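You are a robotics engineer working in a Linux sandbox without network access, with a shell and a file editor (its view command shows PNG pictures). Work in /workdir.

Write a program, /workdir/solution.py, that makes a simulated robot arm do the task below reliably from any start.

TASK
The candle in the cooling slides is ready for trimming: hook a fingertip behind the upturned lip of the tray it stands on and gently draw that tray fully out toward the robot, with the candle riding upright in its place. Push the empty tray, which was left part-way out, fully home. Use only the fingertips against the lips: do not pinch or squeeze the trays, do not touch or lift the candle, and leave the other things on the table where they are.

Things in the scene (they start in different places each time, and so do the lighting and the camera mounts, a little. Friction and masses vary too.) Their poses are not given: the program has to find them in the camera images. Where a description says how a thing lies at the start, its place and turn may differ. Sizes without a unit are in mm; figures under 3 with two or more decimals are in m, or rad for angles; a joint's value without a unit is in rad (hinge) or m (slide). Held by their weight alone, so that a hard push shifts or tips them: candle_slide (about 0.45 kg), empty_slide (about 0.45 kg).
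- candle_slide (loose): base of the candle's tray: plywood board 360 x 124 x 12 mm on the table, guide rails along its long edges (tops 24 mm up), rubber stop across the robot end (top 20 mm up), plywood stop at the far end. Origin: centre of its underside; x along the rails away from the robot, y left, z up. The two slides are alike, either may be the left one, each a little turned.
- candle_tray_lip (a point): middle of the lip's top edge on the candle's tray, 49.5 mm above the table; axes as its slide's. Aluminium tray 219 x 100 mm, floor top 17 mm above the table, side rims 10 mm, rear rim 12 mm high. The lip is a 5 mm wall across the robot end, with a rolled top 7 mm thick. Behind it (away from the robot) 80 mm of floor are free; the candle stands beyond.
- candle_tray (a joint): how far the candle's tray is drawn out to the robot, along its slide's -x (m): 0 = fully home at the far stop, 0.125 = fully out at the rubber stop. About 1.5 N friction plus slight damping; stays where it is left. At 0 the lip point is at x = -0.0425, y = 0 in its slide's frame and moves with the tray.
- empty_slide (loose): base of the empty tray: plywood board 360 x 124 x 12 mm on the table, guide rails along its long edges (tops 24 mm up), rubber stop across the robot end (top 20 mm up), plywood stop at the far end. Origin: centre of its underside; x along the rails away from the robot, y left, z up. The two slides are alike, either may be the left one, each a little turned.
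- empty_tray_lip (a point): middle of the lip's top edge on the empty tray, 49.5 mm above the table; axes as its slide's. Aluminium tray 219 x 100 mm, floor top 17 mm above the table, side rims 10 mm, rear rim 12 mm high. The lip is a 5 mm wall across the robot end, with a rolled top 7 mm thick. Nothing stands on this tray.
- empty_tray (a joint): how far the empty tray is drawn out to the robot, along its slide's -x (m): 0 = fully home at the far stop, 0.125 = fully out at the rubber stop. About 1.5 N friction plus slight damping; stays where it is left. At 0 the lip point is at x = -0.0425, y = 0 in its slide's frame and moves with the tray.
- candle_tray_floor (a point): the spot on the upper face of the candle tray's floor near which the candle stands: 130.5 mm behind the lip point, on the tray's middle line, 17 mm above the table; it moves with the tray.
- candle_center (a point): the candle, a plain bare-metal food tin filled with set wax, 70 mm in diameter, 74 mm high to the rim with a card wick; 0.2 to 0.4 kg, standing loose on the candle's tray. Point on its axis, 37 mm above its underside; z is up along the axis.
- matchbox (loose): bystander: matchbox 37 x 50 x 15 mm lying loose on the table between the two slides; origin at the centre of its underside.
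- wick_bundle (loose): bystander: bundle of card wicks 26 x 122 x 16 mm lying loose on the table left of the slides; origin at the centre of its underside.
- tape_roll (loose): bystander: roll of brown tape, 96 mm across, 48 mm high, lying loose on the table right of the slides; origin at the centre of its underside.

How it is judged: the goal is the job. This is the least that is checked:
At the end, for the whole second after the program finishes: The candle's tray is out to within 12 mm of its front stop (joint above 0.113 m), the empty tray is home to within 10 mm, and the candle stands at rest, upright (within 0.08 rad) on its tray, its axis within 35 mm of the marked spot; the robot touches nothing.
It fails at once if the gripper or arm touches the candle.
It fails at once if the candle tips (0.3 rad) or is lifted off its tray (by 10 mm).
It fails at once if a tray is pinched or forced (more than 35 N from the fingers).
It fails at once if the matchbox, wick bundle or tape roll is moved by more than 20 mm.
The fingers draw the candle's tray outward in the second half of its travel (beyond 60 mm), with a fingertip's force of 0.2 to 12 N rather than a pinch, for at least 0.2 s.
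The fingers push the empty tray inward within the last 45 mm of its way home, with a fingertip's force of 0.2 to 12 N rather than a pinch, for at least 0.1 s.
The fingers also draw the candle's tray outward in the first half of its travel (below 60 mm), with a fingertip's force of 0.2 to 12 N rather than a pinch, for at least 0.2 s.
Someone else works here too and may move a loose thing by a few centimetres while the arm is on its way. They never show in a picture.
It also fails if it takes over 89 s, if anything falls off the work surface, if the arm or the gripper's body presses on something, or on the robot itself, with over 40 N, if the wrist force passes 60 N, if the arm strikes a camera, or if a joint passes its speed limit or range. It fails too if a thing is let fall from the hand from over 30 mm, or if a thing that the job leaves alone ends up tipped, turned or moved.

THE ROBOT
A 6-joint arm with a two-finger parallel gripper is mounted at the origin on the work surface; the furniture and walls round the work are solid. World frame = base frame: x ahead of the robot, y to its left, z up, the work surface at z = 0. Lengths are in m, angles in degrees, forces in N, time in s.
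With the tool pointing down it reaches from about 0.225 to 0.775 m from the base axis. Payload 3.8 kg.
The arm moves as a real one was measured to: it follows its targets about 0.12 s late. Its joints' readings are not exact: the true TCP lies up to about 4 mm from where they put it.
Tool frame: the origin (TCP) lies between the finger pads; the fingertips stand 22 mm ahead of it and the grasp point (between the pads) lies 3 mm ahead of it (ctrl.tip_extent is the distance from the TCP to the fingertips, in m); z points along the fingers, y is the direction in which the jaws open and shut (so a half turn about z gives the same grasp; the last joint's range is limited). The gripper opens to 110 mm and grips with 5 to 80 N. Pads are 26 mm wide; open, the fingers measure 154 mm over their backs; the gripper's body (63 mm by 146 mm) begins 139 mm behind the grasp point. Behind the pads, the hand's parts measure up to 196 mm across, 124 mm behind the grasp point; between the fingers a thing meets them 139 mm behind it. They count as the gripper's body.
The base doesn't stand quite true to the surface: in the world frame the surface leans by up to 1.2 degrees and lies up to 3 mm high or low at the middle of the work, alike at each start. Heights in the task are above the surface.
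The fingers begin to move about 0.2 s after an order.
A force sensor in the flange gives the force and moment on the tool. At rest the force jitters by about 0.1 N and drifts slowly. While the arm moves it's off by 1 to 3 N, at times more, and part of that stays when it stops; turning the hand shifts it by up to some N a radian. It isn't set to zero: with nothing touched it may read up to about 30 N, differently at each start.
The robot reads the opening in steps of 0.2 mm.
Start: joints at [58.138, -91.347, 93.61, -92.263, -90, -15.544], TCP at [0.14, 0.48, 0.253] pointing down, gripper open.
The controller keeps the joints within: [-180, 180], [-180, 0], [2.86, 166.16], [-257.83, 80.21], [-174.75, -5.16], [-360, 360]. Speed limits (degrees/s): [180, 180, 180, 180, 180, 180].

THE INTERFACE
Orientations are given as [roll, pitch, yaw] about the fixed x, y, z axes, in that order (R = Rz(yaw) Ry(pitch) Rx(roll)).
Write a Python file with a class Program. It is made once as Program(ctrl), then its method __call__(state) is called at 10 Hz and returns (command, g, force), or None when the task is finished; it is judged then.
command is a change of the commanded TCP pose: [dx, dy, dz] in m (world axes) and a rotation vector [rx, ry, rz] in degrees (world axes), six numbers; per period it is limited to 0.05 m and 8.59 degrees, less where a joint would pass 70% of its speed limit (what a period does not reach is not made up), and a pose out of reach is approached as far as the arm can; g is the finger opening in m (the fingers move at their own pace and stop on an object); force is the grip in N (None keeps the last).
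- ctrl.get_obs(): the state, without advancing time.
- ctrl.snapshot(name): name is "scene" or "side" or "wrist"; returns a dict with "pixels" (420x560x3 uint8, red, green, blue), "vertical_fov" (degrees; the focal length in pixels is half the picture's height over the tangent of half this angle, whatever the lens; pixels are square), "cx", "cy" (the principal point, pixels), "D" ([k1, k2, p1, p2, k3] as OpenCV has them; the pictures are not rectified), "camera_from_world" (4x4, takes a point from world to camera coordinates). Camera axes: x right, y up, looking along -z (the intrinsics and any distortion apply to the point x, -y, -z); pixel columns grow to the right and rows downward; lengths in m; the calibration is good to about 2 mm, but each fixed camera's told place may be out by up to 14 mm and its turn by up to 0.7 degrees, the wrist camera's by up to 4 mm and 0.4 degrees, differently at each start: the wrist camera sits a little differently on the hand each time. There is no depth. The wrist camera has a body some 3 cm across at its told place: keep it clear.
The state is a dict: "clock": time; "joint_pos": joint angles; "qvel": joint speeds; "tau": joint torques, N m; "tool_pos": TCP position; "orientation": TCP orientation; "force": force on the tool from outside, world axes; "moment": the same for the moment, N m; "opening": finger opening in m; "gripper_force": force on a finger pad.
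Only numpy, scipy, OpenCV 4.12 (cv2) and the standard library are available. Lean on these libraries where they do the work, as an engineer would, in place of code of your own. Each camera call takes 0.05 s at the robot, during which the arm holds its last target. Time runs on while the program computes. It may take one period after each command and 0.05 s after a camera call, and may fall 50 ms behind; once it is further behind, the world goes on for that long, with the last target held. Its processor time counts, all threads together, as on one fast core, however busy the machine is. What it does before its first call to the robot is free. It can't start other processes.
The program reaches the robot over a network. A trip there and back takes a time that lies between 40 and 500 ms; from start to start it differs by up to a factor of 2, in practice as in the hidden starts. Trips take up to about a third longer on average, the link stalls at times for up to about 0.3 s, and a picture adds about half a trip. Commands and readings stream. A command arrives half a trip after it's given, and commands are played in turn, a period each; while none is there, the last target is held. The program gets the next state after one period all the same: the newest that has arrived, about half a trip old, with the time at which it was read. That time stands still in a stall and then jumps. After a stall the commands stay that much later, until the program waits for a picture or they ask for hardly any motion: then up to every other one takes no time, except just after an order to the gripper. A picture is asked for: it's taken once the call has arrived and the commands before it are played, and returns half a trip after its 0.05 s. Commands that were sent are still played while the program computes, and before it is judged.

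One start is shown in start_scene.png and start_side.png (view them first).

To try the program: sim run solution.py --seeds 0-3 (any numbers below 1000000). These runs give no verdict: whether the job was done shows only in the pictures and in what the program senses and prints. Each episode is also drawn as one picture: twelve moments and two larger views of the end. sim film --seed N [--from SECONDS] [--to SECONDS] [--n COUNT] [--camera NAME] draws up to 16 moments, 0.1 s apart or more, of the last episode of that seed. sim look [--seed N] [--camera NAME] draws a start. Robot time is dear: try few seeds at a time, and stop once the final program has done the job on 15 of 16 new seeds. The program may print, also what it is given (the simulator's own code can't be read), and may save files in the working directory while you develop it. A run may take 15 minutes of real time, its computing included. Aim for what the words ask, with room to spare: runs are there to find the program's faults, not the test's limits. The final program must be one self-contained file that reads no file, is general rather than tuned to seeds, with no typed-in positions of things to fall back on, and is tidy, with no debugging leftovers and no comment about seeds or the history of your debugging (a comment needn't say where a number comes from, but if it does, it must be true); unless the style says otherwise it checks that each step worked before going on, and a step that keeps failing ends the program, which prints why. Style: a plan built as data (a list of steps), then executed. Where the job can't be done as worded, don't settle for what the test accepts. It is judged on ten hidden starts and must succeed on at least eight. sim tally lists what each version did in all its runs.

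View /workdir/start_scene.png

View /workdir/start_side.png

```bash
cd /workdir; ls -la; sim --help; sim run --help; sim look --help; sim film --help; nproc; python3 -V
```

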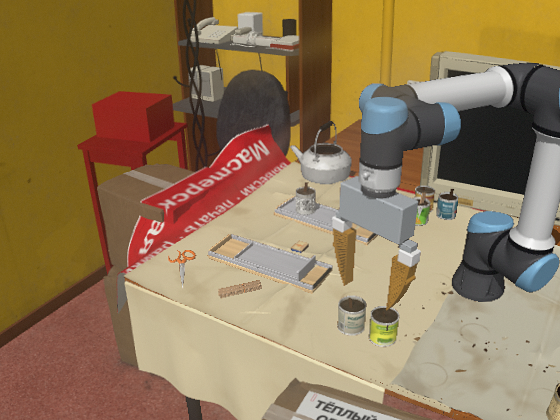

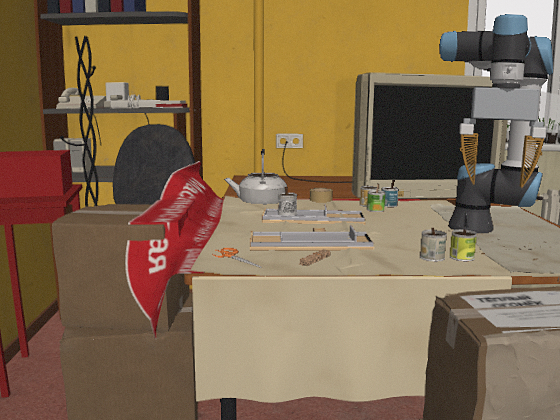

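```text
total 772
drwxr-xr-x  3 agent agent   4096 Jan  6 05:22 .
drwxr-xr-x 23 root  root    4096 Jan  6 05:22 ..
drwxr-xr-x  2 agent agent   4096 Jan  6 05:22 pics
-rw-r--r--  1 agent agent 364745 Jan  1  1970 start_scene.png
-rw-r--r--  1 agent agent 408058 Jan  1  1970 start_side.png
usage: sim [-h] {run,look,film,tally} ...

positional arguments:
  {run,look,film,tally}

options:
  -h, --help            show this help message and exit
usage: sim run [-h] [--seeds SEEDS] [--film] program

positional arguments:
  program

options:
  -h, --help     show this help message and exit
  --seeds SEEDS
  --film
usage: sim look [-h] [--seed SEED] [--camera CAMERA]

options:
  -h, --help       show this help message and exit
  --seed SEED
  --camera CAMERA
usage: sim film [-h] [--seed SEED] [--from START] [--to STOP] [--n N]
                [--camera CAMERA]

options:
  -h, --help       show this help message and exit
  --seed SEED
  --from START
  --to STOP
  --n N
  --camera CAMERA
4
Python 3.13.15
```

```bash
cd /workdir; ls pics; for s in 0 1 2; do sim look --seed $s; done; sim look --seed 0 --camera wrist; ls pics; sim tally
```

```text
picture: /workdir/pics/look_1.png
picture: /workdir/pics/look_2.png
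picture: /workdir/pics/look_3.png
picture: /workdir/pics/look_4.png
look_1.png
look_2.png
look_3.png
look_4.png
no runs yet
```

View /workdir/pics/look_1.png

View /workdir/pics/look_2.png

View /workdir/pics/look_4.png

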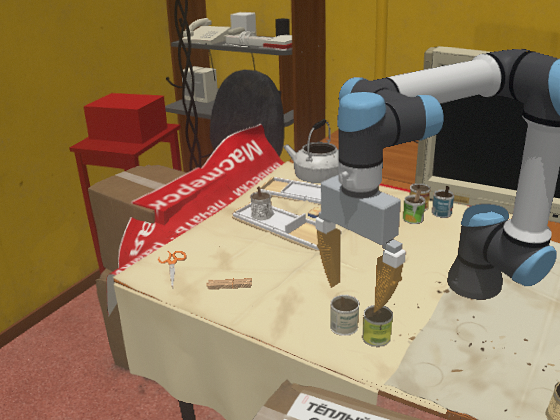

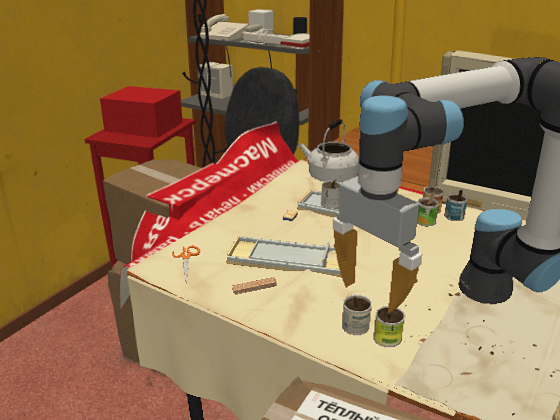

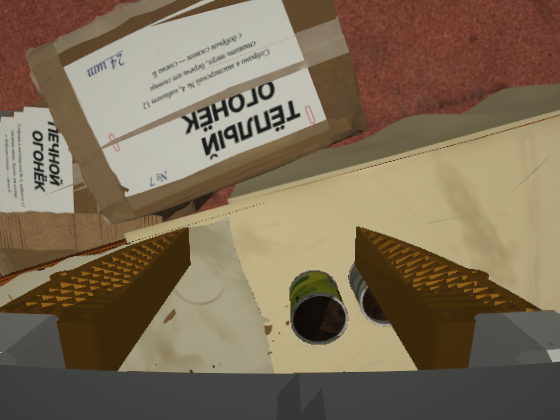

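```bash
mkdir -p /workdir/dev/data; cd /workdir; cat > dev/explore.py <<'E'
import numpy as np, pickle, time, os, cv2
from scipy.spatial.transform import Rotation as R
class Program:
    def __init__(s, ctrl):
        s.c=ctrl; s.g=s.run(); s.st=None; s.log=[]
    def __call__(s, st):
        s.st=st
        return next(s.g,None)
    def snap(s,n):
        d=s.c.snapshot(n); d['state']=s.c.get_obs(); d['name']=n; s.log.append(d); return d
    def move(s,p,Rt,g):
        p=np.array(p,float); dp=p-s.p; dr=(Rt*s.R.inv()).as_rotvec(degrees=True)
        n=int(max(np.linalg.norm(dp)/0.02,np.linalg.norm(dr)/4,3))+3
        u=np.diff((1-np.cos(np.linspace(0,np.pi,n+1)))/2)
        for k in u: yield np.r_[dp*k,dr*k],g,None
        s.p=p;s.R=Rt
        for _ in range(8): yield np.zeros(6),g,None
    def run(s):
        np.set_printoptions(precision=4,suppress=True)
        st=s.st; print(st, s.c.tip_extent, [a for a in dir(s.c) if a[0]!='_'])
        s.p=np.array(st['tool_pos']); s.R=R.from_euler('xyz',st['orientation'],degrees=True)
        for n in ('scene','side','wrist'):
            d=s.snap(n); print(n,{k:v for k,v in d.items() if k not in('pixels','state')}, np.linalg.inv(d['camera_from_world']))
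        T=np.eye(4);T[:3,:3]=s.R.as_matrix();T[:3,3]=s.p
        C=np.linalg.inv(T)@np.linalg.inv(d['camera_from_world']); print('cam in tool',C)
        # camera on far side (+x) of hand
        v=s.R.apply(C[:3,3]); a=np.degrees(np.arctan2(v[1],v[0])); print('cam az',a)
        R0=R.from_euler('z',-a,degrees=True)*s.R
        yield from s.move([0.2,0.44,0.33],s.R,0.11)
        for p in ([0.42,0.15,0.33],[0.42,0.0,0.33],[0.42,-0.15,0.33],[0.42,-0.1,0.2],[0.42,0.1,0.2]):
            yield from s.move(p,R0,0.11)
            s.snap('wrist'); print(s.st['tool_pos'],s.st['orientation'],s.st['joint_pos'],s.st['force'])
        s.snap('scene');s.snap('side')
        yield from s.move([0.42,0.1,0.2],R0,0.0)
        yield from s.move([0.42,0.1,0.2],R0,0.0)
        s.snap('wrist');s.snap('scene');s.snap('side')
        k=len(os.listdir('/workdir/dev/data'))
        pickle.dump(s.log,open(f'/workdir/dev/data/e{k}.pkl','wb'))
E
sim run dev/explore.py --seeds 0; ls dev/data
```

```text
seed 0: ran (22.12 s)
  peaks (forces smoothed over 0.04 s; joint_speed as a share of its limit): {'wrist_N': 1.29, 'joint_speed': 0.2}
  printed:
    {'clock': 0.0, 'joint_pos': array([ 58.1364, -91.3471,  93.6126, -92.2629, -90.0002, -15.5476]), 'qvel': array([ 0.0546, -0.0345, -0.1077, -0.0139, -0.0953,  0.0148]), 'tau': array([  0.1787, -24.3288, -24.4998,  -2.7774,  -0.0128,   0.0046]), 'tool_pos': array([0.1405, 0.4798, 0.2531]), 'orientation': array([ 179.9995,   -0.0025, -106.316 ]), 'force': array([  5.3977,  10.0888, -16.8805]), 'moment': array([ 0.4325, -0.0483,  0.1104]), 'gripper_force': 0.0, 'opening': 0.11058000000000001} 0.022 ['PlanningError', 'get_obs', 'snapshot', 'tip_extent']
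    scene {'vertical_fov': 42.12646462201386, 'cx': 288.2349684823613, 'cy': 208.84454874831738, 'D': array([-0.2133,  0.    ,  0.    ,  0.    ,  0.    ]), 'camera_from_world': array([[-0.8595, -0.5099, -0.035 ,  0.4955],
           [ 0.2198, -0.4307,  0.8753, -0.1941],
           [-0.4614,  0.7447,  0.4823, -1.4543],
           [ 0.    ,  0.    ,  0.    ,  1.    ]]), 'name': 'scene'} [[-0.8595  0.2198 -0.4614 -0.2025]
     [-0.5099 -0.4307  0.7447  1.252 ]
     [-0.035   0.8753  0.4823  0.8886]
     [ 0.      0.      0.      1.    ]]
    side {'vertical_fov': 45.02875008583535, 'cx': 281.2533584348225, 'cy': 211.2823095998307, 'D': array([-0.1056,  0.    ,  0.    ,  0.    ,  0.    ]), 'camera_from_world': array([[-0.9993,  0.0361, -0.0122,  0.6296],
           [-0.02  , -0.2253,  0.9741, -0.0466],
           [ 0.0324,  0.9736,  0.2259, -1.7398],
           [ 0.    ,  0.    ,  0.    ,  1.    ]]), 'name': 'side'} [[-0.9993 -0.02    0.0324  0.6846]
     [ 0.0361 -0.2253  0.9736  1.6607]
     [-0.0122  0.9741  0.2259  0.446 ]
     [ 0.      0.      0.      1.    ]]
    wrist {'vertical_fov': 62.45347615082082, 'cx': 279.8878778808294, 'cy': 210.02600980674055, 'D': array([-0.0787,  0.    ,  0.    ,  0.    ,  0.    ]), 'camera_from_world': array([[ 0.9598, -0.2806,  0.0015, -0.0072],
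           [ 0.275 ,  0.9397, -0.2035, -0.4631],
           [ 0.0557,  0.1958,  0.9791, -0.5588],
           [ 0.    ,  0.    ,  0.    ,  1.    ]]), 'name': 'wrist'} [[ 0.9598  0.275   0.0557  0.1653]
     [-0.2806  0.9397  0.1958  0.5425]
     [ 0.0015 -0.2035  0.9791  0.4528]
     [ 0.      0.      0.      1.    ]]
    cam in tool [[-0.0004 -0.9791 -0.2035 -0.0672]
     [-1.      0.0001  0.0016 -0.0062]
     [-0.0015  0.2035 -0.9791 -0.1998]
     [ 0.      0.      0.      1.    ]]
    cam az 68.3729932506487
    [0.42   0.15   0.3301] [-179.9981    0.0049 -174.6928] [  2.1699 -98.2618  88.6045 -80.3477 -90.0016  -3.1373] [ 10.9522   4.6073 -16.7431]
    [0.42   0.     0.3301] [-179.9985    0.0063 -174.6901] [ -18.6023 -101.8934   91.5362  -79.6492  -89.9988  -23.9123] [ 11.2532   4.8897 -17.2853]
    [ 0.42 -0.15  0.33] [ 179.9965   -0.0031 -174.6907] [-37.1359 -98.2625  88.6134 -80.3463 -89.9995 -42.4452] [ 10.825    4.5149 -17.0182]
    [ 0.42 -0.1   0.2 ] [ 179.9988    0.0003 -174.6859] [ -31.4712 -100.396   109.451   -99.0545  -89.9988  -36.7853] [ 10.6834   4.72   -16.779 ]
    [0.42 0.1  0.2 ] [-179.9983    0.0006 -174.6859] [  -4.6836 -100.396   109.4503  -99.0552  -90.0016   -9.9977] [ 11.0318   4.2181 -16.9834]
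seed 0 drawn, picture: /workdir/pics/film_1_0.png
1 run
e0.pkl
```

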